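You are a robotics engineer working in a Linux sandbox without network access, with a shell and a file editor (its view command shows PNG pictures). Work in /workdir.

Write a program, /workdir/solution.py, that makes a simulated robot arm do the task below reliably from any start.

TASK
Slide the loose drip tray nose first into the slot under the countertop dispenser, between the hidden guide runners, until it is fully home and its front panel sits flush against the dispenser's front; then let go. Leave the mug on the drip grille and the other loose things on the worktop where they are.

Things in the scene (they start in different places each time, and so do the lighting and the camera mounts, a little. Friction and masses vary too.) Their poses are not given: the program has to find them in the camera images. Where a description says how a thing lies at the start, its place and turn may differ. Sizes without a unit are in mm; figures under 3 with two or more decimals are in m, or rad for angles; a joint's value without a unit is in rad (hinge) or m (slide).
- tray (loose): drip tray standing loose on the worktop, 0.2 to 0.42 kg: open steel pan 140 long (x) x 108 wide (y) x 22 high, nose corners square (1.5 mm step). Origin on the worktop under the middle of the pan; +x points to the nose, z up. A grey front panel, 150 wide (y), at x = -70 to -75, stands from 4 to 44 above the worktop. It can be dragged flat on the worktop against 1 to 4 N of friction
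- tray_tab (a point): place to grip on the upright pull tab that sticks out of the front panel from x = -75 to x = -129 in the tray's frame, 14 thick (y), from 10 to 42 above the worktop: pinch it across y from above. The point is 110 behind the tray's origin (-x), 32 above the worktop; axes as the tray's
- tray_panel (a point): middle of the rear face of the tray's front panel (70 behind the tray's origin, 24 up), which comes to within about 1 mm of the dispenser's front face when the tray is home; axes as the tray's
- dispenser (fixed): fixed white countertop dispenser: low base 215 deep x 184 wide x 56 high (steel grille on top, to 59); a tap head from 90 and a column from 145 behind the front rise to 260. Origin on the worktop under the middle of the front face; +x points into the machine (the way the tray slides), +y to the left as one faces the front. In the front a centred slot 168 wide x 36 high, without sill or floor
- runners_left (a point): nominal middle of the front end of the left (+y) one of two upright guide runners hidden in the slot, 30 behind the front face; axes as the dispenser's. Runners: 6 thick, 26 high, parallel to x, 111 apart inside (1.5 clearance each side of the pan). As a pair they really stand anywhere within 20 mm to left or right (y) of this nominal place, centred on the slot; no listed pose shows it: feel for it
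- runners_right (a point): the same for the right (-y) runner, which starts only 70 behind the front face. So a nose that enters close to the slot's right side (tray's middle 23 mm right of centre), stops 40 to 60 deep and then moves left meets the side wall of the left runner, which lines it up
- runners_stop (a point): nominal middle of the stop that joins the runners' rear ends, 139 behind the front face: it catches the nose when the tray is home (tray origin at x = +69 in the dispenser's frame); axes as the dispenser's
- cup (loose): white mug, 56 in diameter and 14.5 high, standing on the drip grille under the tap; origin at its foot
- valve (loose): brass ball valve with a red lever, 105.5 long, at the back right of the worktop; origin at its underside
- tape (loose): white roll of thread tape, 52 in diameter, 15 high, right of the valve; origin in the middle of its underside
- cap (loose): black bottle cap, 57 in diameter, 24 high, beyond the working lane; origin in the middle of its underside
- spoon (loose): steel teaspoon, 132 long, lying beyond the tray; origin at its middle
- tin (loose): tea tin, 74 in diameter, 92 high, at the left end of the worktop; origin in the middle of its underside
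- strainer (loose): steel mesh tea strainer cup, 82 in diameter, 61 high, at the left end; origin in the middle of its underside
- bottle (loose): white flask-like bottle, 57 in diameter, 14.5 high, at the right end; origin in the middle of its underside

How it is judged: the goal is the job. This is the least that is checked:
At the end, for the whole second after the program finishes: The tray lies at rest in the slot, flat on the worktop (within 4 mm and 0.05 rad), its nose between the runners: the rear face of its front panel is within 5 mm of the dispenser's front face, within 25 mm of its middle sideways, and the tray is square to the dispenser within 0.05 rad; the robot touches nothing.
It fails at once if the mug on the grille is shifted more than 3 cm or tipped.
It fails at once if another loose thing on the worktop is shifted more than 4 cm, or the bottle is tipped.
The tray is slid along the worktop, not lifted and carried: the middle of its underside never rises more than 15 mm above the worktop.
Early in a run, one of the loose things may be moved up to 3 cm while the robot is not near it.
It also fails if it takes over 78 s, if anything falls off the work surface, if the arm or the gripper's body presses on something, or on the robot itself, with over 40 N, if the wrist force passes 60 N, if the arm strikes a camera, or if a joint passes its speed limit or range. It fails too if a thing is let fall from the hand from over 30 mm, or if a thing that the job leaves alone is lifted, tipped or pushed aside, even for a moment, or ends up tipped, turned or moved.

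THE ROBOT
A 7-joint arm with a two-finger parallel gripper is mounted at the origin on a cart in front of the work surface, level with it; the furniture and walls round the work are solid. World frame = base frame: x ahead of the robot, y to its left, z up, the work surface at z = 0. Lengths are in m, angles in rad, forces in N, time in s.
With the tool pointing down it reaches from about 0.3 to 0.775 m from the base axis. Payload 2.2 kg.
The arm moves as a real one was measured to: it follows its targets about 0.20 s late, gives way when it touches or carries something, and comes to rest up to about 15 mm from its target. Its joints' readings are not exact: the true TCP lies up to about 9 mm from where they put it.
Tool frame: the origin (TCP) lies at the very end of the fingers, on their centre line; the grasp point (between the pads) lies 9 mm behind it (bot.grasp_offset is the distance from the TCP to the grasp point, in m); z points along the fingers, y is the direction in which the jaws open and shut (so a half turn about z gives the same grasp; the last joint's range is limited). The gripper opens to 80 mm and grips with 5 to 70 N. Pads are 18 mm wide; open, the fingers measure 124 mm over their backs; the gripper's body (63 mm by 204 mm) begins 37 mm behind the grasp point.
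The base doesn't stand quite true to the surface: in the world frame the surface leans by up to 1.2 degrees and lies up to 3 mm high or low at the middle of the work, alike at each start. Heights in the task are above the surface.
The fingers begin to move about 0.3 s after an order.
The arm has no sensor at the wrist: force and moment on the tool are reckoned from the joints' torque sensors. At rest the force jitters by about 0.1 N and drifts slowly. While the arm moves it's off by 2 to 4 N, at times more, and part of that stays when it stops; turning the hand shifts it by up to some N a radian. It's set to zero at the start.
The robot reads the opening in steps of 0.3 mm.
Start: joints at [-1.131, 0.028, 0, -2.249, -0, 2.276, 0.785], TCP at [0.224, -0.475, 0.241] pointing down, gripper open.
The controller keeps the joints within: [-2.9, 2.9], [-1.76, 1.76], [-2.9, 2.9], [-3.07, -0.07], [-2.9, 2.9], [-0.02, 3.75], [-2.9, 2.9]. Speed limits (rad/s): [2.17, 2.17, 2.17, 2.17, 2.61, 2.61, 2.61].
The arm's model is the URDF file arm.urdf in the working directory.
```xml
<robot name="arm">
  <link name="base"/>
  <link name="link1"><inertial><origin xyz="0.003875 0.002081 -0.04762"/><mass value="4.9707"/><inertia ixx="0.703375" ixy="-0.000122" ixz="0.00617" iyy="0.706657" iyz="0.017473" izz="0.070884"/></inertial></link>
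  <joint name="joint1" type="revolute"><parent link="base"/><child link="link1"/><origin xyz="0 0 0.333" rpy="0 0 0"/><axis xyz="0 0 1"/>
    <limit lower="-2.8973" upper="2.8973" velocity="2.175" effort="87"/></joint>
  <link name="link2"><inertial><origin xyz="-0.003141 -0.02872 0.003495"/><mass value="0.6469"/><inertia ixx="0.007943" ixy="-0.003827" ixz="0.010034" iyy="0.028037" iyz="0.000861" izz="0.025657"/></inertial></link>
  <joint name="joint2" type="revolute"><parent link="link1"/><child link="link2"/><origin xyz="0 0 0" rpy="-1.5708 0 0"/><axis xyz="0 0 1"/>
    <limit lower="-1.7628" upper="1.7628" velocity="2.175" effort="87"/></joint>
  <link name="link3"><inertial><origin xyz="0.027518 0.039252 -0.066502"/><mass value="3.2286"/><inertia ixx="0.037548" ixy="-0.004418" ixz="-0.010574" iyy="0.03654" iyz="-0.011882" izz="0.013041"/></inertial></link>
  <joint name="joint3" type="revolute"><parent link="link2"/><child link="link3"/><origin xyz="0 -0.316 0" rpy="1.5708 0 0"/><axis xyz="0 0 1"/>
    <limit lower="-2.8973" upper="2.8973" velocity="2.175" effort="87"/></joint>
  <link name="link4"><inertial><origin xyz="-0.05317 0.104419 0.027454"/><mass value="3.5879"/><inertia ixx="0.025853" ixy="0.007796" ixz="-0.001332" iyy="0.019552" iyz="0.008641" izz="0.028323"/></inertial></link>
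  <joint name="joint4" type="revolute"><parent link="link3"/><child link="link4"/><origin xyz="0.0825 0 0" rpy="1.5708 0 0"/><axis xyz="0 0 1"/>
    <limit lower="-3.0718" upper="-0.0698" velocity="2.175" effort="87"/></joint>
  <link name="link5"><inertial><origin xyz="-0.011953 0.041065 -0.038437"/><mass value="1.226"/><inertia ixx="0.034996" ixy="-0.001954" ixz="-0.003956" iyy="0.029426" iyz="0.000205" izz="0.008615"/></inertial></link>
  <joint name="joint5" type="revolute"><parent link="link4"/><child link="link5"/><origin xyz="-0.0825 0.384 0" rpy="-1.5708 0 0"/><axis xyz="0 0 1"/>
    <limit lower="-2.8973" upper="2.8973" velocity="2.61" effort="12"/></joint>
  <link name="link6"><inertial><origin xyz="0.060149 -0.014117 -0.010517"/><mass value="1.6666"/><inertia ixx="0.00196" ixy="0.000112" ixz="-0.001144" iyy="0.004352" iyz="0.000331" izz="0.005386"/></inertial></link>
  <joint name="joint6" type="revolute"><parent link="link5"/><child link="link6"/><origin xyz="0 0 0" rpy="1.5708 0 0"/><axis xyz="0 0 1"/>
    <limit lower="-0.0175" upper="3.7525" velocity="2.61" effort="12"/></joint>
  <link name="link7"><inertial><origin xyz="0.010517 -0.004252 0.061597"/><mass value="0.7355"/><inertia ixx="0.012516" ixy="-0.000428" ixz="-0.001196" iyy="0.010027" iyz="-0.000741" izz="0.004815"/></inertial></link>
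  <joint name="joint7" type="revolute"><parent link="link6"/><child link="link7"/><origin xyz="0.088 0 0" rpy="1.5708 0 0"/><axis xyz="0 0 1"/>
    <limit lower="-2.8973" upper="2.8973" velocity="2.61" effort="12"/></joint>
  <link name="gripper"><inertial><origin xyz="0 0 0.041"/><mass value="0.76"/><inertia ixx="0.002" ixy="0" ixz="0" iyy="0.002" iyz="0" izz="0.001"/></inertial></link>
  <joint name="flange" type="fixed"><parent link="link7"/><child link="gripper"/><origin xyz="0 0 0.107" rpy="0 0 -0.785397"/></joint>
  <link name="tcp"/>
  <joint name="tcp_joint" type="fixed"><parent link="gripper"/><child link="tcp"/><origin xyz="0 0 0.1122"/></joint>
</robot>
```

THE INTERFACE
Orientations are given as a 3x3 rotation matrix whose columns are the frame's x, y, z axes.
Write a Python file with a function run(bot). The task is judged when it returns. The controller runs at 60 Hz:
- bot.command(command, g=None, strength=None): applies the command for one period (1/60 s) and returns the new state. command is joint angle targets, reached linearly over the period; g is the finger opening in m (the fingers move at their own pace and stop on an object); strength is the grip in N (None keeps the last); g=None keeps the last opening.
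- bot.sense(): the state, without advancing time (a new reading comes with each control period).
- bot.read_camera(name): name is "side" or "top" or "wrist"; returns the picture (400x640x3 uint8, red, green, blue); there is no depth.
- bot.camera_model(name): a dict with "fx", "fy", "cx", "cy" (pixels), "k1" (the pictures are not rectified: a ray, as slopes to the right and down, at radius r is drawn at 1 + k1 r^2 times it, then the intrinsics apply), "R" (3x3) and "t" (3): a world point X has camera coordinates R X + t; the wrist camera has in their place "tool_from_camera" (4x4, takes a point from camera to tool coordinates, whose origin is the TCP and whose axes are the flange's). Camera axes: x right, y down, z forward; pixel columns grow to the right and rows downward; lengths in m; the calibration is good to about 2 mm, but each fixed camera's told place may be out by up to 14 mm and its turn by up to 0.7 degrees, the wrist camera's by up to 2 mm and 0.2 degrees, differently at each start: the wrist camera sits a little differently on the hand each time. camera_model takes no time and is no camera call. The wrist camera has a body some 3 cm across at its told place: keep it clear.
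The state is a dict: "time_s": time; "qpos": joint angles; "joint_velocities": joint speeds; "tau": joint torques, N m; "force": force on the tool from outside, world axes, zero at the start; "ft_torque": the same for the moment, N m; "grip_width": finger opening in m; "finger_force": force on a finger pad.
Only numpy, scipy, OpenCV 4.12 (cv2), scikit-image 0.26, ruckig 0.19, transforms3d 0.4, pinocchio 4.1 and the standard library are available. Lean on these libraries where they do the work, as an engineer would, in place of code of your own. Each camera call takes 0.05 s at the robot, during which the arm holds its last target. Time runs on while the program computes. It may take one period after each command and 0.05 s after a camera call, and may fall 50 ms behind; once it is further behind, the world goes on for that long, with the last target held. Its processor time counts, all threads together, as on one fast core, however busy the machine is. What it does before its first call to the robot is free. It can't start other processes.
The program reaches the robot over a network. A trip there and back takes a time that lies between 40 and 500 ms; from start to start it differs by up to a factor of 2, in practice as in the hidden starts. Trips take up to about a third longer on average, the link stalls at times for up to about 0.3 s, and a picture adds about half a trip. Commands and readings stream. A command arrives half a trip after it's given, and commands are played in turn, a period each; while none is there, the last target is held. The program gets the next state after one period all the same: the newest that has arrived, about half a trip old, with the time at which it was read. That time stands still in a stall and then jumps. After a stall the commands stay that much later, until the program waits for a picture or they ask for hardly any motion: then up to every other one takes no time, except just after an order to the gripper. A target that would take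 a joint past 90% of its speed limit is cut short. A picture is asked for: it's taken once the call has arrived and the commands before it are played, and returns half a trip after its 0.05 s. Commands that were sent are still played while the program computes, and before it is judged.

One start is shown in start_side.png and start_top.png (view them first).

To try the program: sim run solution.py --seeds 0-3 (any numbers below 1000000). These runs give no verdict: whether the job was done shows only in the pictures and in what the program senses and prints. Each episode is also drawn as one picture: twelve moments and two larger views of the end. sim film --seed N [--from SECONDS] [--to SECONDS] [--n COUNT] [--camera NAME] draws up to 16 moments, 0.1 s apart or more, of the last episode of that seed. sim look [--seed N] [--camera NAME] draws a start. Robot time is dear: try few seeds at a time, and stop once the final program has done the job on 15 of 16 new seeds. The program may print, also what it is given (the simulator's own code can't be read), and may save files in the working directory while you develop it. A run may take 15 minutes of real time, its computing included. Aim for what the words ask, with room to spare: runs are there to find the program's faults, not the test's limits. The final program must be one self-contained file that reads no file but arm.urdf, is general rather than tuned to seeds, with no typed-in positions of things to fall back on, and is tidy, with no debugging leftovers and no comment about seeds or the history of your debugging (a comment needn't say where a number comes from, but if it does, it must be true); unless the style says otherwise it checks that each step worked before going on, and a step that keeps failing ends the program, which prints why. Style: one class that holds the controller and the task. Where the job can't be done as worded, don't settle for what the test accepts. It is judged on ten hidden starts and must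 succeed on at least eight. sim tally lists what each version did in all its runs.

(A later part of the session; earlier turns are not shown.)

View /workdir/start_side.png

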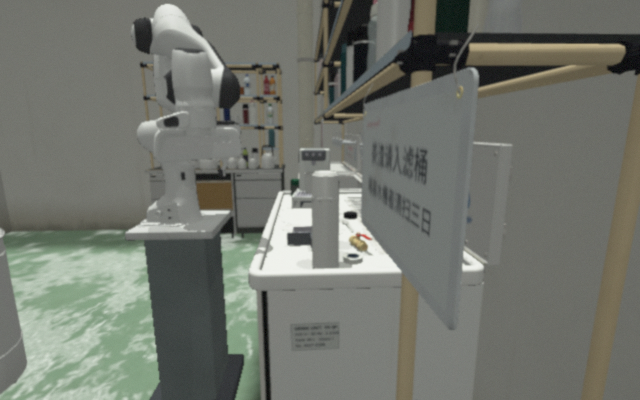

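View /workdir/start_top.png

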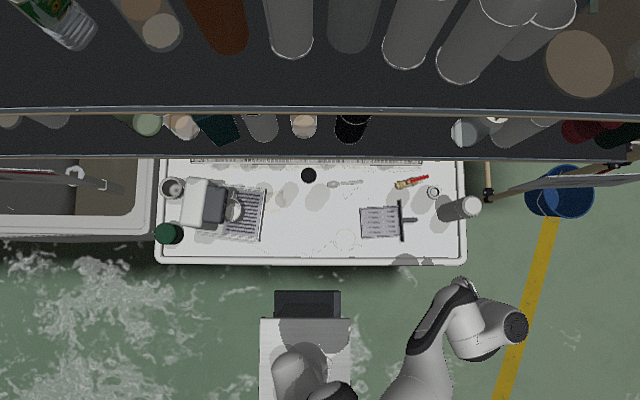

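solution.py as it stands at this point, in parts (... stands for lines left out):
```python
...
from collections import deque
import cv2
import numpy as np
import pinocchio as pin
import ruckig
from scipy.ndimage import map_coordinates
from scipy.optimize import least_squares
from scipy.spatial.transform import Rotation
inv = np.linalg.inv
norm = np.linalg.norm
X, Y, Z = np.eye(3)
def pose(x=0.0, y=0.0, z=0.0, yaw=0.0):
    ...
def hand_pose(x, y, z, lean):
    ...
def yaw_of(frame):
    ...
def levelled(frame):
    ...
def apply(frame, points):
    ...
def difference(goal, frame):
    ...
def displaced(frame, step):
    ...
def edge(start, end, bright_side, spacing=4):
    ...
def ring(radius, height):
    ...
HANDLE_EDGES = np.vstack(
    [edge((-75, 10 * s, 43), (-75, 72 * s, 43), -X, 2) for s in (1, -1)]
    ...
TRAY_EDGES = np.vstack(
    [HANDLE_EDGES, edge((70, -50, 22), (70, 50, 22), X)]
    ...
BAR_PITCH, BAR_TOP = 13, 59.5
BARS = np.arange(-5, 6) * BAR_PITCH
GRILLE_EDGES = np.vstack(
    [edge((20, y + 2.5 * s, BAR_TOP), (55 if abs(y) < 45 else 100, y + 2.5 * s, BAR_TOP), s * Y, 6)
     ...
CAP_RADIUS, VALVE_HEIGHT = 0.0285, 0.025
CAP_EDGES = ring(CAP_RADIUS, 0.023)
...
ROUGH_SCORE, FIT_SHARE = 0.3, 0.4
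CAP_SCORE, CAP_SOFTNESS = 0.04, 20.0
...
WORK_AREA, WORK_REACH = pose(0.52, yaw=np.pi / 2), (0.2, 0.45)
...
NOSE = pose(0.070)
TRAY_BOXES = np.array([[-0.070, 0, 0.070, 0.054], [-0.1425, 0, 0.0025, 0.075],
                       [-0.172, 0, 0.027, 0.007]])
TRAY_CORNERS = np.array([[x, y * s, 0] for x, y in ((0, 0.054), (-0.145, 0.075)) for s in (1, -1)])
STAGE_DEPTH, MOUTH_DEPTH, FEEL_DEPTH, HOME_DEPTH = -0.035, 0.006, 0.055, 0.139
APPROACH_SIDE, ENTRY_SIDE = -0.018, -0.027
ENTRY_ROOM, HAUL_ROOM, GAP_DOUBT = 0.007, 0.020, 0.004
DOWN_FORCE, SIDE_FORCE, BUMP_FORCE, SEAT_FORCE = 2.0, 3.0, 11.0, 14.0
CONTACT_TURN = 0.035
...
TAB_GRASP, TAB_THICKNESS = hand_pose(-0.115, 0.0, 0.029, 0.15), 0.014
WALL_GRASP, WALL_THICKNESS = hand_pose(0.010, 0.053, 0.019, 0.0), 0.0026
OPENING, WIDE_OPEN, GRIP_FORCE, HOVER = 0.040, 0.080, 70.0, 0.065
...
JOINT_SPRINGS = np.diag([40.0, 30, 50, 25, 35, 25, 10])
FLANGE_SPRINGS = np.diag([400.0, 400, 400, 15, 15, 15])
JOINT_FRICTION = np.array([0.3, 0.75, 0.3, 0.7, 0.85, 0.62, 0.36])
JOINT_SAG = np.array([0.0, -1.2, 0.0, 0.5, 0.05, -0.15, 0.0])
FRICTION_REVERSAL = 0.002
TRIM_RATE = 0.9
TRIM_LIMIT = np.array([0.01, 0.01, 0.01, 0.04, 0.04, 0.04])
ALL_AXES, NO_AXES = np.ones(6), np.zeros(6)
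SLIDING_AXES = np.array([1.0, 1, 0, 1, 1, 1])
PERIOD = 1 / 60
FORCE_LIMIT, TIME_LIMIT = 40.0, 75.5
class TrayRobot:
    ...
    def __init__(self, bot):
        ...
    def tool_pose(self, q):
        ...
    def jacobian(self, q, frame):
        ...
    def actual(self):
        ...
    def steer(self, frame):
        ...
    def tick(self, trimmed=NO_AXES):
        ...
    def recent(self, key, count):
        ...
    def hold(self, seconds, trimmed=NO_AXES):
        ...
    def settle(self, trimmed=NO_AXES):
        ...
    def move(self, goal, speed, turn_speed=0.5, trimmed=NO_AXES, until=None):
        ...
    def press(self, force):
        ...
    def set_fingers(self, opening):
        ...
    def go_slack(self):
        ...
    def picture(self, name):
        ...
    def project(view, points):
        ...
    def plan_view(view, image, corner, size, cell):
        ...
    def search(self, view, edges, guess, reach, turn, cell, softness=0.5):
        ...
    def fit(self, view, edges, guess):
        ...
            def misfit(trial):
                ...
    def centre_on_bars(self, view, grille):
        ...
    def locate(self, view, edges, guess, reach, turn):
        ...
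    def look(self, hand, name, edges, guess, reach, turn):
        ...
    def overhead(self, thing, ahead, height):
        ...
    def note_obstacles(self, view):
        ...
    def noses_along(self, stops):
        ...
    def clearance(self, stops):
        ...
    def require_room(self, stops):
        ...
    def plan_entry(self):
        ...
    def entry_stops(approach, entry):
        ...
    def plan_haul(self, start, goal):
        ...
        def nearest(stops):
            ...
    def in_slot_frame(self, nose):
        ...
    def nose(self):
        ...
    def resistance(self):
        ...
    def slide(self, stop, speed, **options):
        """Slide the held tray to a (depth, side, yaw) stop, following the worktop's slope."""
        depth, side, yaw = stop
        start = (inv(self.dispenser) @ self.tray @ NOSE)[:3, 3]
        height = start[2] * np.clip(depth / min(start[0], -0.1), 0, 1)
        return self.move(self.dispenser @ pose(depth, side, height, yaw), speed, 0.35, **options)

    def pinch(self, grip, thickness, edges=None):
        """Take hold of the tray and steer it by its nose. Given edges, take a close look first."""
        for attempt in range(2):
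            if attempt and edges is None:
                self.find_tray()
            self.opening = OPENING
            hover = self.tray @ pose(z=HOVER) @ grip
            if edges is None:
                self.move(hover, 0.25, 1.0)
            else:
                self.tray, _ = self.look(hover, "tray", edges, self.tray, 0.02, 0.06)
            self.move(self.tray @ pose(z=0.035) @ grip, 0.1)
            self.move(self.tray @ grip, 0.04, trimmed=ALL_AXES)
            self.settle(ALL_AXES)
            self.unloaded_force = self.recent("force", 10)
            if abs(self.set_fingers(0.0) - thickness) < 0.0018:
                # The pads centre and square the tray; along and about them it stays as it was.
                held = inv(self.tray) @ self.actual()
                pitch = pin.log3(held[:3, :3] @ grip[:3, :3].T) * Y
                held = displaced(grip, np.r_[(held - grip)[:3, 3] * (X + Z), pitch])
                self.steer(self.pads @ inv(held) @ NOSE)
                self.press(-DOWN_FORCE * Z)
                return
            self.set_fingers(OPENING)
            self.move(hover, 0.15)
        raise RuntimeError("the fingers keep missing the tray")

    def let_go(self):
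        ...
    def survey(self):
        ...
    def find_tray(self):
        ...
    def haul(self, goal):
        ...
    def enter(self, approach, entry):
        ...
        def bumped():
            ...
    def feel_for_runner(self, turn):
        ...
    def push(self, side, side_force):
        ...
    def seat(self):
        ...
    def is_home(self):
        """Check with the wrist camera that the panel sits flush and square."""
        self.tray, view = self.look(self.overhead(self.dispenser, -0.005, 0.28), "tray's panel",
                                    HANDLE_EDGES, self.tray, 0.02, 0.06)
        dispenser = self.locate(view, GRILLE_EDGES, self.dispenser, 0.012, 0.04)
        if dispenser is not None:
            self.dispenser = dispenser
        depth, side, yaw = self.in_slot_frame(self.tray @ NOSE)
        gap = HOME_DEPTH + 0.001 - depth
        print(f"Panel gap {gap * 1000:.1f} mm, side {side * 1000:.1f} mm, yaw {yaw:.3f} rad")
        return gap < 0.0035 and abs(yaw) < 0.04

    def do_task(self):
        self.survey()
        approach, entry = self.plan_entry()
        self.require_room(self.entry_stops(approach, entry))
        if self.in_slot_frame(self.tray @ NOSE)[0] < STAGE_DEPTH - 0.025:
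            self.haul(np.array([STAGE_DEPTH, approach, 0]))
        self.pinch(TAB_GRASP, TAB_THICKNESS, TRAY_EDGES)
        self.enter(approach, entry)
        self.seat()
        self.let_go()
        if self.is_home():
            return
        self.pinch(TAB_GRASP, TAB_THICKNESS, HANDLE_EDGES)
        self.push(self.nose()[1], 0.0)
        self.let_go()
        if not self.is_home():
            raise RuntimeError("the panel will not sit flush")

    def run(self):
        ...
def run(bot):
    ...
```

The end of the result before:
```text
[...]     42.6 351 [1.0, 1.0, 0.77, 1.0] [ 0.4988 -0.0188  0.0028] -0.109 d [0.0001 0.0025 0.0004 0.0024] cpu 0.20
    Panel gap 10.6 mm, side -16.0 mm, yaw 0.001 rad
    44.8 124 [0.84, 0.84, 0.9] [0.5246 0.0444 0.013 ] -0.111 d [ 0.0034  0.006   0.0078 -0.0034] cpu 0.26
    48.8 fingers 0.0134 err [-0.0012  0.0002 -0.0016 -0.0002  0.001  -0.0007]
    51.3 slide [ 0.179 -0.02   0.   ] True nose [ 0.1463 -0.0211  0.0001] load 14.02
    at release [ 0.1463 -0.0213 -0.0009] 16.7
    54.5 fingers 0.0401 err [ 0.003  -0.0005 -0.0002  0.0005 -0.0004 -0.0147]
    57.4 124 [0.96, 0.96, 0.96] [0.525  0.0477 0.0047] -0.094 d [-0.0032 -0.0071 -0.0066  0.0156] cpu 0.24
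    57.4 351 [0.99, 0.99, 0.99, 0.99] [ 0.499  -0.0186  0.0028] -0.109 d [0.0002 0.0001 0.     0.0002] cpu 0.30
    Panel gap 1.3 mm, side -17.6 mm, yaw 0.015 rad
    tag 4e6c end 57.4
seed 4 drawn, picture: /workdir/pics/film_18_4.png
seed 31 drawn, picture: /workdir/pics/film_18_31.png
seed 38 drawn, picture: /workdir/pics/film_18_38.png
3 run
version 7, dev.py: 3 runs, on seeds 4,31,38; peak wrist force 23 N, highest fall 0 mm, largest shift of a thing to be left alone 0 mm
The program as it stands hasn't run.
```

```bash
cd /workdir && python3 - <<'E'
s=open('solution.py').read()
def rep(a,b):
    global s
    assert s.count(a)==1,(a,s.count(a)); s=s.replace(a,b)
def between(a,b,new):
    global s
    i=s.index(a); j=s.index(b,i); s=s[:i]+new+s[j:]
between('    def pinch(','            self.move(self.tray @ pose(z=0.035)','''    def pinch(self, grip, thickness, close_look=False):
        """Take hold of the tray, and steer it by its nose from then on."""
        for attempt in range(2):
            if attempt and not close_look:
                self.find_tray()
            self.opening = OPENING
            hover = self.tray @ pose(z=HOVER) @ grip
            if close_look:
                self.tray, _ = self.look(hover, "tray", TRAY_EDGES, self.tray, 0.02, 0.06)
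            else:
                self.move(hover, 0.25, 1.0)
''')
rep("TAB_THICKNESS, TRAY_EDGES)","TAB_THICKNESS, close_look=True)")
rep("TAB_THICKNESS, HANDLE_EDGES)","TAB_THICKNESS)")
rep('''        if dispenser is not None:
            self.dispenser = dispenser
''','''        if dispenser is None:
            raise RuntimeError("the wrist camera cannot make out the dispenser")
        self.dispenser = dispenser
''')
open('solution.py','w').write(s)
E
cat solution.py; awk 'length>100' solution.py
```

```text
"""Slide the drip tray into the dispenser's slot, between its hidden runners.

The top camera finds things roughly and the wrist camera fits edge models to them.
A tray that stands far out is first hauled up to the dispenser by its side wall,
because the hand may have no room between the tab and the tall bottle. It is then
pinched by the tab, entered on the right of the slot, moved left until it meets the
left runner, and pushed home along that runner.
"""
from collections import deque

import cv2
import numpy as np
import pinocchio as pin
import ruckig
from scipy.ndimage import map_coordinates
from scipy.optimize import least_squares
from scipy.spatial.transform import Rotation

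inv = np.linalg.inv
norm = np.linalg.norm
X, Y, Z = np.eye(3)


def pose(x=0.0, y=0.0, z=0.0, yaw=0.0):
    """Level frame as a 4x4 matrix."""
    return pin.SE3(pin.exp3(Z * yaw), np.array([x, y, z], float)).homogeneous


def hand_pose(x, y, z, lean):
    """Hand pointing down, camera side towards +x, wrist leaning back by `lean`."""
    frame = pose(x, y, z)
    frame[:3, :3] = pin.rpy.rpyToMatrix(np.pi, -lean, 0.0)
    return frame


def yaw_of(frame):
    return np.arctan2(frame[1, 0], frame[0, 0])


def levelled(frame):
    return pose(*frame[:3, 3], yaw_of(frame))


def apply(frame, points):
    return points @ frame[:3, :3].T + frame[:3, 3]


def difference(goal, frame):
    """Shift and rotation vector, in world axes, that take `frame` to `goal`."""
    return np.r_[goal[:3, 3] - frame[:3, 3], pin.log3(goal[:3, :3] @ frame[:3, :3].T)]


def displaced(frame, step):
    """The inverse of `difference`."""
    return pin.SE3(pin.exp3(step[3:]) @ frame[:3, :3], frame[:3, 3] + step[:3]).homogeneous


def edge(start, end, bright_side, spacing=4):
    """Edge given in mm, as rows of a point in m and the direction of its brighter side."""
    count = max(2, round(norm(np.subtract(end, start)) / spacing))
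    return np.c_[np.linspace(start, end, count) / 1000, np.tile(bright_side, (count, 1))]


def ring(radius, height):
    """Edge of a dark disc, in the form that `edge` gives."""
    turn = np.linspace(0, 2 * np.pi, 48, endpoint=False)
    outward = np.c_[np.cos(turn), np.sin(turn), 0 * turn]
    return np.c_[outward * radius + Z * height, outward]


# Edges seen from above, each set in its own thing's frame. The mug hides the rear
# part of the grille's middle bars.
HANDLE_EDGES = np.vstack(
    [edge((-75, 10 * s, 43), (-75, 72 * s, 43), -X, 2) for s in (1, -1)]
    + [edge((-73.5, 75 * s, 43), (-71.5, 75 * s, 43), s * Y, 0.4) for s in (1, -1)]
    + [edge((-124, 7 * s, 40), (-78, 7 * s, 40), s * Y, 2) for s in (1, -1)]
    + [edge((-128.5, -3, 40), (-128.5, 3, 40), -X, 1)])
TRAY_EDGES = np.vstack(
    [HANDLE_EDGES, edge((70, -50, 22), (70, 50, 22), X)]
    + [edge((-62, 54 * s, 22), (66, 54 * s, 22), s * Y) for s in (1, -1)])
BAR_PITCH, BAR_TOP = 13, 59.5
BARS = np.arange(-5, 6) * BAR_PITCH
GRILLE_EDGES = np.vstack(
    [edge((20, y + 2.5 * s, BAR_TOP), (55 if abs(y) < 45 else 100, y + 2.5 * s, BAR_TOP), s * Y, 6)
     for y in BARS for s in (1, -1)]
    + [edge((17, y - 1, BAR_TOP), (17, y + 1, BAR_TOP), -X, 0.7) for y in BARS]
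    + [edge((6, -77, 58), (6, 77, 58), -X)]
    + [edge((9, 80 * s, 59), (100, 80 * s, 59), s * Y, 2) for s in (1, -1)])
CAP_RADIUS, VALVE_HEIGHT = 0.0285, 0.025
CAP_EDGES = ring(CAP_RADIUS, 0.023)

# Matching. The cap is told from round shadows by its contrast, hence its high softness.
ROUGH_SCORE, FIT_SHARE = 0.3, 0.4
CAP_SCORE, CAP_SOFTNESS = 0.04, 20.0

# The part of the worktop that the top camera searches.
WORK_AREA, WORK_REACH = pose(0.52, yaw=np.pi / 2), (0.2, 0.45)

# The tray is steered by the middle of its nose, whose x and y in the dispenser's
# frame are called depth and side. Boxes: middle and half size of pan, panel and tab.
NOSE = pose(0.070)
TRAY_BOXES = np.array([[-0.070, 0, 0.070, 0.054], [-0.1425, 0, 0.0025, 0.075],
                       [-0.172, 0, 0.027, 0.007]])
TRAY_CORNERS = np.array([[x, y * s, 0] for x, y in ((0, 0.054), (-0.145, 0.075)) for s in (1, -1)])
STAGE_DEPTH, MOUTH_DEPTH, FEEL_DEPTH, HOME_DEPTH = -0.035, 0.006, 0.055, 0.139
APPROACH_SIDE, ENTRY_SIDE = -0.018, -0.027
ENTRY_ROOM, HAUL_ROOM, GAP_DOUBT = 0.007, 0.020, 0.004
DOWN_FORCE, SIDE_FORCE, BUMP_FORCE, SEAT_FORCE = 2.0, 3.0, 11.0, 14.0
CONTACT_TURN = 0.035

# Grasps are poses of the point between the pads, in the tray's frame. The lean on
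# the tab keeps the wrist camera clear of the mug when the tray is home.
TAB_GRASP, TAB_THICKNESS = hand_pose(-0.115, 0.0, 0.029, 0.15), 0.014
WALL_GRASP, WALL_THICKNESS = hand_pose(0.010, 0.053, 0.019, 0.0), 0.0026
OPENING, WIDE_OPEN, GRIP_FORCE, HOVER = 0.040, 0.080, 70.0, 0.065

# The arm as springs in the joints and at the flange, with dry friction and sag.
JOINT_SPRINGS = np.diag([40.0, 30, 50, 25, 35, 25, 10])
FLANGE_SPRINGS = np.diag([400.0, 400, 400, 15, 15, 15])
JOINT_FRICTION = np.array([0.3, 0.75, 0.3, 0.7, 0.85, 0.62, 0.36])
JOINT_SAG = np.array([0.0, -1.2, 0.0, 0.5, 0.05, -0.15, 0.0])
FRICTION_REVERSAL = 0.002
TRIM_RATE = 0.9
TRIM_LIMIT = np.array([0.01, 0.01, 0.01, 0.04, 0.04, 0.04])
ALL_AXES, NO_AXES = np.ones(6), np.zeros(6)
SLIDING_AXES = np.array([1.0, 1, 0, 1, 1, 1])
PERIOD = 1 / 60
FORCE_LIMIT, TIME_LIMIT = 40.0, 75.5


class TrayRobot:
    """The arm's controller, the vision and the task."""

    def __init__(self, bot):
        cv2.setNumThreads(1)
        self.bot = bot
        self.model = pin.buildModelFromUrdf("arm.urdf")
        self.data = self.model.createData()
        self.tcp, self.flange = map(self.model.getFrameId, ("tcp", "gripper"))
        self.pads = pose(z=-bot.grasp_offset)
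        self.state = bot.sense()
        self.q = self.command = self.state["qpos"].copy()
        self.opening = OPENING
        self.friction_side = np.zeros(7)
        self.trim = np.zeros(6)
        self.pressing = np.zeros(3)
        self.readings = deque([self.state], maxlen=60)
        self.steer(self.pads)
        self.dispenser = self.tray = self.cap = self.unloaded_force = None
        self.valve = np.empty((0, 3))

    # Control

    def tool_pose(self, q):
        pin.framesForwardKinematics(self.model, self.data, q)
        return self.data.oMf[self.tcp].homogeneous

    def jacobian(self, q, frame):
        return pin.computeFrameJacobian(self.model, self.data, q, frame, pin.LOCAL_WORLD_ALIGNED)

    def actual(self):
        """Measured pose of the steered frame."""
        return self.tool_pose(self.state["qpos"]) @ self.steered

    def steer(self, frame):
        """From now on, move this frame, which is fixed to the tool."""
        self.steered = frame
        self.target = self.tool_pose(self.q) @ frame
        self.trail = deque([self.q], maxlen=55)

    def tick(self, trimmed=NO_AXES):
        """One period of control, trimming away the error along the chosen axes."""
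        goal = self.target @ inv(self.steered)
        jacobian = self.jacobian(self.q, self.tcp)
        to_joints = inv(np.vstack([jacobian, np.eye(7)[2]]))[:, :6]
        step = to_joints @ difference(goal, self.tool_pose(self.q))
        self.q = self.q + step
        self.trail.append(self.q)
        self.friction_side = np.clip(self.friction_side + step / FRICTION_REVERSAL, -1, 1)

        # The delay is unknown, so the error is taken to the nearest recent target.
        errors = (np.array(self.trail) - self.state["qpos"]) @ jacobian.T
        error = errors[np.argmin(norm(errors * [1, 1, 1, 0.15, 0.15, 0.15], axis=1))]
        self.trim = np.clip(self.trim + TRIM_RATE * PERIOD * trimmed * error,
                            -TRIM_LIMIT, TRIM_LIMIT)

        moment = np.cross(self.target[:3, 3] - goal[:3, 3], self.pressing)
        torque = (JOINT_FRICTION * self.friction_side + JOINT_SAG
                  + jacobian.T @ np.r_[self.pressing, moment])
        at_flange = self.jacobian(self.q, self.flange)
        stiffness = JOINT_SPRINGS + at_flange.T @ FLANGE_SPRINGS @ at_flange
        self.command = self.q + to_joints @ self.trim + np.linalg.solve(stiffness, torque)
        self.state = self.bot.command(self.command, g=self.opening, strength=GRIP_FORCE)
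        self.readings.append(self.state)
        if norm(self.recent("force", 4)) > FORCE_LIMIT:
            raise RuntimeError("the hand met too much force")
        if self.state["time_s"] > TIME_LIMIT:
            raise RuntimeError("time ran out")

    def recent(self, key, count):
        """Mean of the last readings."""
        return np.mean([state[key] for state in list(self.readings)[-count:]], axis=0)

    def hold(self, seconds, trimmed=NO_AXES):
        for _ in range(round(seconds / PERIOD)):
            self.tick(trimmed)

    def settle(self, trimmed=NO_AXES):
        """Wait until fresh readings show the arm at rest."""
        self.hold(0.45, trimmed)
        for _ in range(90):
            first, last = self.readings[-15], self.state
            if (last["time_s"] - first["time_s"] > 0.15
                    and np.abs(last["qpos"] - first["qpos"]).max() < 0.0015):
                return
            self.tick(trimmed)

    def move(self, goal, speed, turn_speed=0.5, trimmed=NO_AXES, until=None):
        """Move the steered frame in a line. Returns whether `until` cut the move short."""
        start = self.target
        step = difference(goal, start)
        plan = ruckig.InputParameter(1)
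        plan.target_position = [max(norm(step[:3]) / speed, norm(step[3:]) / turn_speed, 0.01)]
        plan.max_velocity, plan.max_acceleration, plan.max_jerk = [1.0], [2.5], [15.0]
        timing = ruckig.Trajectory(1)
        ruckig.Ruckig(1).calculate(plan, timing)
        for time in np.arange(PERIOD, timing.duration + PERIOD, PERIOD):
            share = timing.at_time(time)[0][0] / plan.target_position[0]
            self.target = displaced(start, share * step)
            self.tick(trimmed)
            if until and until():
                return True
        return False

    def press(self, force):
        """Ease into exerting a force, in world axes, at the steered frame."""
        for partial in np.linspace(self.pressing, force, 20):
            self.pressing = partial
            self.tick()

    def set_fingers(self, opening):
        """Open or shut the fingers and return the width at which they stop."""
        self.opening = opening
        self.hold(0.8)
        for _ in range(90):
            first, last = self.readings[-15], self.state
            if (last["time_s"] - first["time_s"] > 0.15
                    and abs(last["grip_width"] - first["grip_width"]) < 0.0005
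                    and abs(last["grip_width"] - opening) < OPENING / 2):
                break
            self.tick()
        return self.state["grip_width"]

    def go_slack(self):
        """Stop pressing on anything and open the fingers."""
        for command in np.linspace(self.command, self.state["qpos"], 45):
            self.bot.command(command, g=OPENING)

    # Vision

    def picture(self, name):
        """A picture with what is needed to project world points into it."""
        camera = self.bot.camera_model(name)
        colour = self.bot.read_camera(name)
        if name == "wrist":
            self.tick()
            extrinsic = inv(self.tool_pose(self.state["qpos"]) @ camera["tool_from_camera"])
        else:
            extrinsic = pin.SE3(camera["R"], camera["t"]).homogeneous
        return {"colour": colour,
                "grey": cv2.cvtColor(colour, cv2.COLOR_RGB2GRAY).astype(np.float32),
                "extrinsic": extrinsic,
                "intrinsic": np.array([[camera["fx"], 0, camera["cx"]],
                                       [0, camera["fy"], camera["cy"]], [0, 0, 1]]),
                "distortion": np.array([camera["k1"], 0, 0, 0])}

    @staticmethod
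    def project(view, points):
        return cv2.projectPoints(apply(view["extrinsic"], points), np.zeros(3), np.zeros(3),
                                 view["intrinsic"], view["distortion"])[0][:, 0]

    @staticmethod
    def plan_view(view, image, corner, size, cell):
        """Resample a picture on a level grid, whose columns run along x and rows along y."""
        grid = view["extrinsic"][:3] @ np.array(
            [[cell, 0, corner[0]], [0, cell, corner[1]], [0, 0, corner[2]], [0, 0, 1]])
        maps = cv2.initUndistortRectifyMap(view["intrinsic"], view["distortion"], inv(grid),
                                           np.eye(3), tuple(map(int, size)), cv2.CV_32FC1)
        return cv2.remap(image, *maps, cv2.INTER_LINEAR, borderMode=cv2.BORDER_REPLICATE)

    def search(self, view, edges, guess, reach, turn, cell, softness=0.5):
        """Match the edges at every level pose around a guess; return the best score and pose.

        Edges much stronger than `softness` all count alike.
        """
        # The edges are carried along their sight lines on to one level.
        level = np.median(edges[:, 2])
        eye = inv(view["extrinsic"] @ guess)[:3, 3]
        flat = eye + (edges[:, :3] - eye) * ((level - eye[2]) / (edges[:, 2:3] - eye[2]))
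        radius = int(norm(flat[:, :2], axis=1).max() / cell) + 2
        half = (np.broadcast_to(reach, 2) / cell).astype(int) + radius
        corner = guess[:3, 3] + np.r_[-half * cell, level]
        plan = self.plan_view(view, np.log(view["grey"] + 10), corner, 2 * half + 1, cell)
        slope = np.dstack([cv2.Sobel(plan, -1, 1, 0), cv2.Sobel(plan, -1, 0, 1)])
        slope /= norm(slope, axis=2, keepdims=True) + softness
        best = -np.inf, None
        for yaw in yaw_of(guess) + np.linspace(-turn, turn, 1 + 2 * round(turn / (20 * cell))):
            turned = pose(yaw=yaw)
            column, row = np.rint(apply(turned, flat)[:, :2] / cell).astype(int).T + radius
            template = np.zeros((2 * radius + 1, 2 * radius + 1, 2), np.float32)
            np.add.at(template, (row, column), apply(turned, edges[:, 3:])[:, :2] / len(edges))
            _, score, _, place = cv2.minMaxLoc(cv2.matchTemplate(slope, template, cv2.TM_CCORR))
            if score > best[0]:
                best = score, pose(*corner[:2] + np.add(place, radius) * cell, guess[2, 3], yaw)
        return best

    def fit(self, view, edges, guess):
        """Refine a pose on the picture's edges; return the share of edges found and the pose."""
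        level = levelled(guess)
        spread = np.array([0.02, 0.02, 0.004, 0.004, 0.004, 0.1])
        step = np.zeros(6)
        for reach in (6, 4, 2.5, 2.5):
            frame = displaced(level, step)
            pixels = self.project(view, apply(frame, edges[:, :3]))
            across = self.project(view, apply(frame, edges[:, :3] + 0.001 * edges[:, 3:])) - pixels
            across /= norm(across, axis=1, keepdims=True)
            offsets = np.arange(-reach, reach + 0.1, 0.25)
            samples = pixels[:, None] + offsets[:, None] * across[:, None]
            light, dark = (map_coordinates(view["grey"], (samples + s * across[:, None]).T[::-1],
                                           order=1, cval=np.nan).T for s in (1, -1))
< truncated lines 331-342 >

            result = least_squares(misfit, step, loss="soft_l1", f_scale=0.5, x_scale=spread,
                                   max_nfev=8)
            step = result.x
        return np.sum(np.abs(result.fun[:-6]) < 1.2) / visible.sum(), displaced(level, step)

    def centre_on_bars(self, view, grille):
        """The grille's edges also fit whole bars aside: shift the fit so that it covers all bars."""
        spare = 3
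        sides = np.arange(-len(BARS) - 2 * spare, len(BARS) + 2 * spare + 1) * BAR_PITCH / 2
        points = [(x, y, BAR_TOP) for y in sides for x in range(21, 50, 2)]
        pixels = self.project(view, apply(grille, np.array(points) / 1000))
        shade = np.log(map_coordinates(view["grey"], pixels.T[::-1], order=1, mode="nearest") + 5)
        shade = shade.reshape(len(sides), -1)
        darkness = np.median(np.minimum(shade[:-1:2], shade[2::2]) - shade[1::2], axis=1)
        covered = np.convolve(np.clip(darkness, 0, 0.3), np.ones(len(BARS)), "valid")
        return grille @ pose(y=(np.argmax(covered) - spare) * BAR_PITCH / 1000)

    def locate(self, view, edges, guess, reach, turn):
        """Level pose of a thing in a wrist picture, or None."""
        starts = [self.search(view, edges, guess @ pose(z=z), reach, turn, 0.001)[1]
                  for z in (-0.007, 0.0, 0.007)]
        share, frame = max((self.fit(view, edges, start) for start in starts), key=lambda f: f[0])
        if edges is GRILLE_EDGES:
            share, frame = self.fit(view, edges, self.centre_on_bars(view, frame))
        return levelled(frame) if share > FIT_SHARE else None

    def look(self, hand, name, edges, guess, reach, turn):
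        """Locate a thing from this hand pose or just beside it; return its pose and the picture."""
        for shift in (0.0, -0.02):
            self.move(pose(shift) @ hand, 0.3, 1.3)
            self.settle()
            view = self.picture("wrist")
            frame = self.locate(view, edges, guess, reach, turn)
            if frame is not None:
                return frame, view
        raise RuntimeError(f"the wrist camera cannot make out the {name}")

    def overhead(self, thing, ahead, height):
        """Hand pose from which the wrist camera looks straight down, ahead of a thing's origin.

        The hand takes the slot's heading, which keeps the wrist away from the shelves.
        """
        spot = (thing @ pose(ahead, 0, height))[:3, 3]
        camera = pose(*spot, yaw_of(self.dispenser) - np.pi / 2) @ np.diag([1.0, -1, -1, 1])
        return camera @ inv(self.bot.camera_model("wrist")["tool_from_camera"]) @ self.pads

    # Keeping clear of the other things

    def note_obstacles(self, view):
        """Update the cap's place, and add the places that show the valve's brass and red."""
        score, cap = self.search(view, CAP_EDGES, self.cap, 0.06, 0.0, 0.001, CAP_SOFTNESS)
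        if score > CAP_SCORE:
            self.cap = cap
        hue, saturation, value = cv2.split(cv2.cvtColor(view["colour"], cv2.COLOR_RGB2HSV))
        warm = ((hue < 35) | (hue > 170)) & (saturation > 110) & (value > 40)
        warm = cv2.morphologyEx(warm.astype(np.float32), cv2.MORPH_OPEN, np.ones((7, 7)))
        warm = np.pad(warm[1:-1, 1:-1], 1)
        corner, cell = np.r_[inv(view["extrinsic"])[:2, 3] - 0.24, VALVE_HEIGHT], 0.006
        rows, columns = np.nonzero(self.plan_view(view, warm, corner, (80, 80), cell) > 0.5)
        self.valve = np.vstack([self.valve, corner + cell * np.c_[columns, rows, 0 * rows]])

    def noses_along(self, stops):
        """Poses of the nose along a route of (depth, side, yaw) stops."""
        places = np.vstack([np.linspace(a, b, 20) for a, b in zip(stops, stops[1:])])
        return [self.dispenser @ pose(depth, side, 0, yaw) for depth, side, yaw in places]

    def clearance(self, stops):
        """Least gap from the tray to the cap and the valve along a route; negative on overlap."""
        things = np.vstack([self.cap[:3, 3], self.valve])
        radii = np.r_[CAP_RADIUS, np.zeros(len(self.valve))]
        points = np.array([apply(inv(nose), things) for nose in self.noses_along(stops)])
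        beyond = np.abs(points[:, :, None, :2] - TRAY_BOXES[:, :2]) - TRAY_BOXES[:, 2:]
        gaps = norm(np.maximum(beyond, 0), axis=-1) + np.minimum(beyond.max(axis=-1), 0)
        return (gaps - radii[:, None]).min()

    def require_room(self, stops):
        if self.clearance(stops) < -GAP_DOUBT:
            raise RuntimeError("the tray cannot pass without pushing another thing aside")

    def plan_entry(self):
        """Sides for the approach and for the entry, as far right as the other things allow."""
        choices = [(approach, entry) for entry in np.arange(ENTRY_SIDE, 0.012, 0.003)
                   for approach in np.arange(max(entry, APPROACH_SIDE), 0.02, 0.006)]
        return max(choices, key=lambda c: min(self.clearance(self.entry_stops(*c)), ENTRY_ROOM))

    @staticmethod
    def entry_stops(approach, entry):
        return [(STAGE_DEPTH, approach, 0), (MOUTH_DEPTH, approach, 0), (0.022, entry, 0),
                (FEEL_DEPTH, entry, 0)]

    def plan_haul(self, start, goal):
        """Route with one bend, which keeps to the robot's side as far as its ends do."""
        def nearest(stops):
            return min(apply(nose, TRAY_CORNERS)[:, 0].min() for nose in self.noses_along(stops))

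        bends = [start + share * (goal - start) + shift * Y
                 for shift in np.linspace(0.04, -0.04, 9) for share in (0.25, 0.75)]
        limit = nearest([start, goal]) - 0.002
        routes = [[start, bend, goal] for bend in bends if nearest([start, bend, goal]) > limit]
        return max(routes, key=lambda stops: min(self.clearance(stops), HAUL_ROOM))

    # Handling the tray

    def in_slot_frame(self, nose):
        """Depth, side and yaw of a pose of the tray's nose."""
        frame = inv(self.dispenser) @ nose
        return np.array([frame[0, 3], frame[1, 3], yaw_of(frame)])

    def nose(self):
        return self.in_slot_frame(self.actual())

    def resistance(self):
        """Force against pushing the tray in, counted from before the grasp."""
        return (self.unloaded_force - self.recent("force", 8)) @ self.dispenser[:3, 0]

    def slide(self, stop, speed, **options):
        """Slide the held tray to a (depth, side, yaw) stop, following the worktop's slope."""
        depth, side, yaw = stop
        start = (inv(self.dispenser) @ self.tray @ NOSE)[:3, 3]
        height = start[2] * np.clip(depth / min(start[0], -0.1), 0, 1)
        return self.move(self.dispenser @ pose(depth, side, height, yaw), speed, 0.35, **options)

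    def pinch(self, grip, thickness, close_look=False):
        """Take hold of the tray, and steer it by its nose from then on."""
        for attempt in range(2):
            if attempt and not close_look:
                self.find_tray()
            self.opening = OPENING
            hover = self.tray @ pose(z=HOVER) @ grip
            if close_look:
                self.tray, _ = self.look(hover, "tray", TRAY_EDGES, self.tray, 0.02, 0.06)
            else:
                self.move(hover, 0.25, 1.0)
            self.move(self.tray @ pose(z=0.035) @ grip, 0.1)
            self.move(self.tray @ grip, 0.04, trimmed=ALL_AXES)
            self.settle(ALL_AXES)
            self.unloaded_force = self.recent("force", 10)
            if abs(self.set_fingers(0.0) - thickness) < 0.0018:
                # The pads centre and square the tray; along and about them it stays as it was.
                held = inv(self.tray) @ self.actual()
                pitch = pin.log3(held[:3, :3] @ grip[:3, :3].T) * Y
                held = displaced(grip, np.r_[(held - grip)[:3, 3] * (X + Z), pitch])
                self.steer(self.pads @ inv(held) @ NOSE)
                self.press(-DOWN_FORCE * Z)
                return
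            self.set_fingers(OPENING)
            self.move(hover, 0.15)
        raise RuntimeError("the fingers keep missing the tray")

    def let_go(self):
        """Take the load off the arm, open the fingers and lift the hand clear."""
        if self.state["grip_width"] < 0.0005:
            raise RuntimeError("the tray slipped out of the fingers")
        self.tray = levelled(self.actual() @ inv(NOSE))
        self.move(self.actual(), 0.08)
        self.press(np.zeros(3))
        if self.set_fingers(OPENING) < OPENING - 0.005:
            raise RuntimeError("the fingers do not open")
        self.steer(self.pads)
        self.move(self.target @ pose(z=-HOVER), 0.15)

    # Task

    def survey(self):
        """Find the dispenser, the tray and the things beside the tray's way."""
        top = self.picture("top")
        rough = {}
        for name, edges in ("dispenser", GRILLE_EDGES), ("tray", TRAY_EDGES):
            score, rough[name] = self.search(top, edges, WORK_AREA, WORK_REACH, 0.8, 0.002)
            if score < ROUGH_SCORE:
                raise RuntimeError(f"the top camera cannot make out the {name}")
        cap = self.search(top, CAP_EDGES, WORK_AREA, (0.16, 0.3), 0.0, 0.002, CAP_SOFTNESS)[1]

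        # Shut fingers hide least of the worktop beside the lane.
        self.opening = 0.0
        self.dispenser = rough["dispenser"]
        self.dispenser, view = self.look(self.overhead(self.dispenser, -0.05, 0.34), "dispenser",
                                         GRILLE_EDGES, self.dispenser, 0.06, 0.08)
        correction = pose(*(self.dispenser - rough["dispenser"])[:3, 3])
        self.tray, self.cap = correction @ rough["tray"], correction @ cap
        self.note_obstacles(self.find_tray())
        self.note_obstacles(view)

    def find_tray(self):
        """Locate the tray from above the bottle's height, and return the picture."""
        self.opening = WIDE_OPEN
        self.tray, view = self.look(self.overhead(self.tray, -0.02, 0.36), "tray",
                                    TRAY_EDGES, self.tray, 0.065, 0.25)
        return view

    def haul(self, goal):
        """Drag the tray up to the slot by its side wall."""
        stops = self.plan_haul(self.in_slot_frame(self.tray @ NOSE), goal)
        self.require_room(stops)
        self.pinch(WALL_GRASP, WALL_THICKNESS)
        for stop in stops[1:]:
            self.slide(stop, 0.1, trimmed=SLIDING_AXES)
        self.settle(SLIDING_AXES)
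        if norm((self.nose() - goal)[:2]) > 0.015:
            raise RuntimeError("something holds the tray back on its way to the slot")
        self.let_go()

    def enter(self, approach, entry):
        """Bring the nose into the slot, past the front end of the left runner.

        If it catches on the slot's right edge, try further left; if on the runner, further right.
        """
        def bumped():
            return self.resistance() > BUMP_FORCE

        stops = self.entry_stops(approach, entry)
        stops[0] = (min(self.nose()[0], -0.012), approach, 0)
        for _ in range(3):
            self.require_room([self.nose(), *stops])
            # Once inside, the nose may rest on the slot's wall, so errors are left untrimmed.
            for stop in stops:
                trimmed = SLIDING_AXES if stop[0] <= MOUTH_DEPTH else NO_AXES
                if self.slide(stop, 0.03, trimmed=trimmed, until=bumped):
                    break
            self.settle()
            depth, side, _ = self.nose()
            if depth > FEEL_DEPTH - 0.013 and not bumped():
                return
            back = depth - 0.012
            self.slide((back, side, 0), 0.05)
            if depth < 0.018:
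                approach, entry = approach + 0.009, entry + 0.005
                stops = [(back, approach, 0), *self.entry_stops(approach, entry)[1:]]
            else:
                entry = side - 0.008
                stops = [(back, entry, 0), (FEEL_DEPTH, entry, 0)]
            self.settle()
        raise RuntimeError("the nose keeps catching on its way into the slot")

    def feel_for_runner(self, turn):
        """Move left until the runner holds the nose back and turns the tray; return its side."""
        if not self.slide((FEEL_DEPTH, 0.065, 0), 0.012, until=lambda: self.nose()[2] < -turn):
            raise RuntimeError("the nose does not meet the left runner")
        side = self.nose()[1]
        self.slide((FEEL_DEPTH, side, 0), 0.06)
        return side

    def push(self, side, side_force):
        """Push in until the tray stops; return whether it stopped at full depth."""
        self.require_room([self.nose(), (HOME_DEPTH, side, 0)])
        self.press(side_force * self.dispenser[:3, 1] - DOWN_FORCE * Z)
        self.slide((HOME_DEPTH + 0.04, side, 0), 0.03, until=lambda: self.resistance() > SEAT_FORCE)
        self.settle()
        return self.nose()[0] > HOME_DEPTH - 0.012

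    def seat(self):
        """Line the tray up on the left runner and push it home."""
        for attempt in range(3):
            side = self.feel_for_runner(CONTACT_TURN + 0.015 * attempt)
            if self.push(side, SIDE_FORCE + attempt):
                return
            self.press(-DOWN_FORCE * Z)
            self.slide((FEEL_DEPTH, self.nose()[1], 0), 0.06)
        raise RuntimeError("the tray keeps jamming in the slot")

    def is_home(self):
        """Check with the wrist camera that the panel sits flush and square."""
        self.tray, view = self.look(self.overhead(self.dispenser, -0.005, 0.28), "tray's panel",
                                    HANDLE_EDGES, self.tray, 0.02, 0.06)
        dispenser = self.locate(view, GRILLE_EDGES, self.dispenser, 0.012, 0.04)
        if dispenser is None:
            raise RuntimeError("the wrist camera cannot make out the dispenser")
        self.dispenser = dispenser
        depth, side, yaw = self.in_slot_frame(self.tray @ NOSE)
        gap = HOME_DEPTH + 0.001 - depth
        print(f"Panel gap {gap * 1000:.1f} mm, side {side * 1000:.1f} mm, yaw {yaw:.3f} rad")
        return gap < 0.0035 and abs(yaw) < 0.04

    def do_task(self):
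        self.survey()
        approach, entry = self.plan_entry()
        self.require_room(self.entry_stops(approach, entry))
        if self.in_slot_frame(self.tray @ NOSE)[0] < STAGE_DEPTH - 0.025:
            self.haul(np.array([STAGE_DEPTH, approach, 0]))
        self.pinch(TAB_GRASP, TAB_THICKNESS, close_look=True)
        self.enter(approach, entry)
        self.seat()
        self.let_go()
        if self.is_home():
            return
        self.pinch(TAB_GRASP, TAB_THICKNESS)
        self.push(self.nose()[1], 0.0)
        self.let_go()
        if not self.is_home():
            raise RuntimeError("the panel will not sit flush")

    def run(self):
        try:
            self.do_task()
        except RuntimeError as reason:
            print(f"Stopped: {reason}")
            self.go_slack()


def run(bot):
    TrayRobot(bot).run()
        """The grille's edges also fit whole bars aside: shift the fit so that it covers all bars."""
```

```bash
cd /workdir && python3 - <<'E'
s=open('solution.py').read()
def rep(a,b):
    global s
    assert s.count(a)==1,(a,s.count(a)); s=s.replace(a,b)
rep("from scipy.spatial.transform import Rotation\n","")
rep("The grille's edges also fit whole bars aside: shift the fit so that it covers all bars.","The grille's edges also fit whole bars aside: shift the fit to cover all the bars.")
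rep('"tray", TRAY_EDGES, self.tray, 0.02, 0.06)','"tray", TRAY_EDGES, self.tray, 0.035, 0.06)')
rep('''        jacobian = self.jacobian(self.q, self.tcp)
        to_joints''','''        jacobian = self.jacobian(self.q, self.tcp)
        # Holding joint 3 still takes up the arm's spare freedom.
        to_joints''')
rep('''        moment = np.cross(''','''        # The springs are wound up ahead of time for friction, sag and the wanted force.
        moment = np.cross(''')
rep('''        warm = np.pad(warm[1:-1, 1:-1], 1)
''','''        warm = np.pad(warm[1:-1, 1:-1], 1)  # `plan_view` repeats the border outwards
''')
open('solution.py','w').write(s)
E
sim run solution.py --seeds 1001-1004; sim run solution.py --seeds 1005-1008; sim tally | tail -2
```

```text
seed 1001: ran (55.2 s, 2.33 s of it while the program computed)
  peaks (forces smoothed over 0.04 s; joint_speed as a share of its limit): {'wrist_N': 18.54, 'joint_speed': 0.39}
  printed:
    Panel gap 1.1 mm, side -9.6 mm, yaw 0.008 rad
seed 1002: ran (51.97 s, 2.02 s of it while the program computed)
  peaks (forces smoothed over 0.04 s; joint_speed as a share of its limit): {'wrist_N': 17.37, 'joint_speed': 0.42}
  printed:
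    Panel gap 1.1 mm, side 4.2 mm, yaw 0.004 rad
seed 1003: ran (51.97 s, 1.85 s of it while the program computed)
  peaks (forces smoothed over 0.04 s; joint_speed as a share of its limit): {'wrist_N': 17.39, 'joint_speed': 0.4}
  printed:
    Panel gap 1.1 mm, side 10.4 mm, yaw 0.004 rad
seed 1004: ran (54.28 s, 2.57 s of it while the program computed)
  peaks (forces smoothed over 0.04 s; joint_speed as a share of its limit): {'wrist_N': 26.77, 'joint_speed': 0.43}
  printed:
    Panel gap 1.3 mm, side 15.6 mm, yaw 0.007 rad
seed 1001 drawn, picture: /workdir/pics/film_22_1001.png
seed 1002 drawn, picture: /workdir/pics/film_22_1002.png
seed 1003 drawn, picture: /workdir/pics/film_22_1003.png
seed 1004 drawn, picture: /workdir/pics/film_22_1004.png
4 run
seed 1005: ran (56.72 s, 1.86 s of it while the program computed)
  peaks (forces smoothed over 0.04 s; joint_speed as a share of its limit): {'wrist_N': 17.95, 'joint_speed': 0.42}
  printed:
    Panel gap 1.5 mm, side 21.0 mm, yaw 0.006 rad
seed 1006: ran (53.39 s, 2.32 s of it while the program computed)
  peaks (forces smoothed over 0.04 s; joint_speed as a share of its limit): {'wrist_N': 18.0, 'joint_speed': 0.46}
  printed:
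    Panel gap 1.3 mm, side -4.4 mm, yaw 0.006 rad
seed 1007: ran (54.0 s, 1.93 s of it while the program computed)
  peaks (forces smoothed over 0.04 s; joint_speed as a share of its limit): {'wrist_N': 19.44, 'joint_speed': 0.4}
  printed:
    Panel gap 1.3 mm, side 17.6 mm, yaw 0.005 rad
seed 1008: ran (53.05 s, 2.12 s of it while the program computed)
  peaks (forces smoothed over 0.04 s; joint_speed as a share of its limit): {'wrist_N': 17.2, 'joint_speed': 0.43}
  printed:
    Panel gap 1.1 mm, side 15.6 mm, yaw 0.005 rad
seed 1005 drawn, picture: /workdir/pics/film_26_1005.png
seed 1006 drawn, picture: /workdir/pics/film_26_1006.png
seed 1007 drawn, picture: /workdir/pics/film_26_1007.png
seed 1008 drawn, picture: /workdir/pics/film_26_1008.png
4 run
version 7, dev.py: 3 runs, on seeds 4,31,38; peak wrist force 23 N, highest fall 0 mm, largest shift of a thing to be left alone 0 mm
version 8, solution.py as it stands: 8 runs, on seeds 1001-1008; peak wrist force 27 N, highest fall 0 mm, largest shift of a thing to be left alone 188 mm
```

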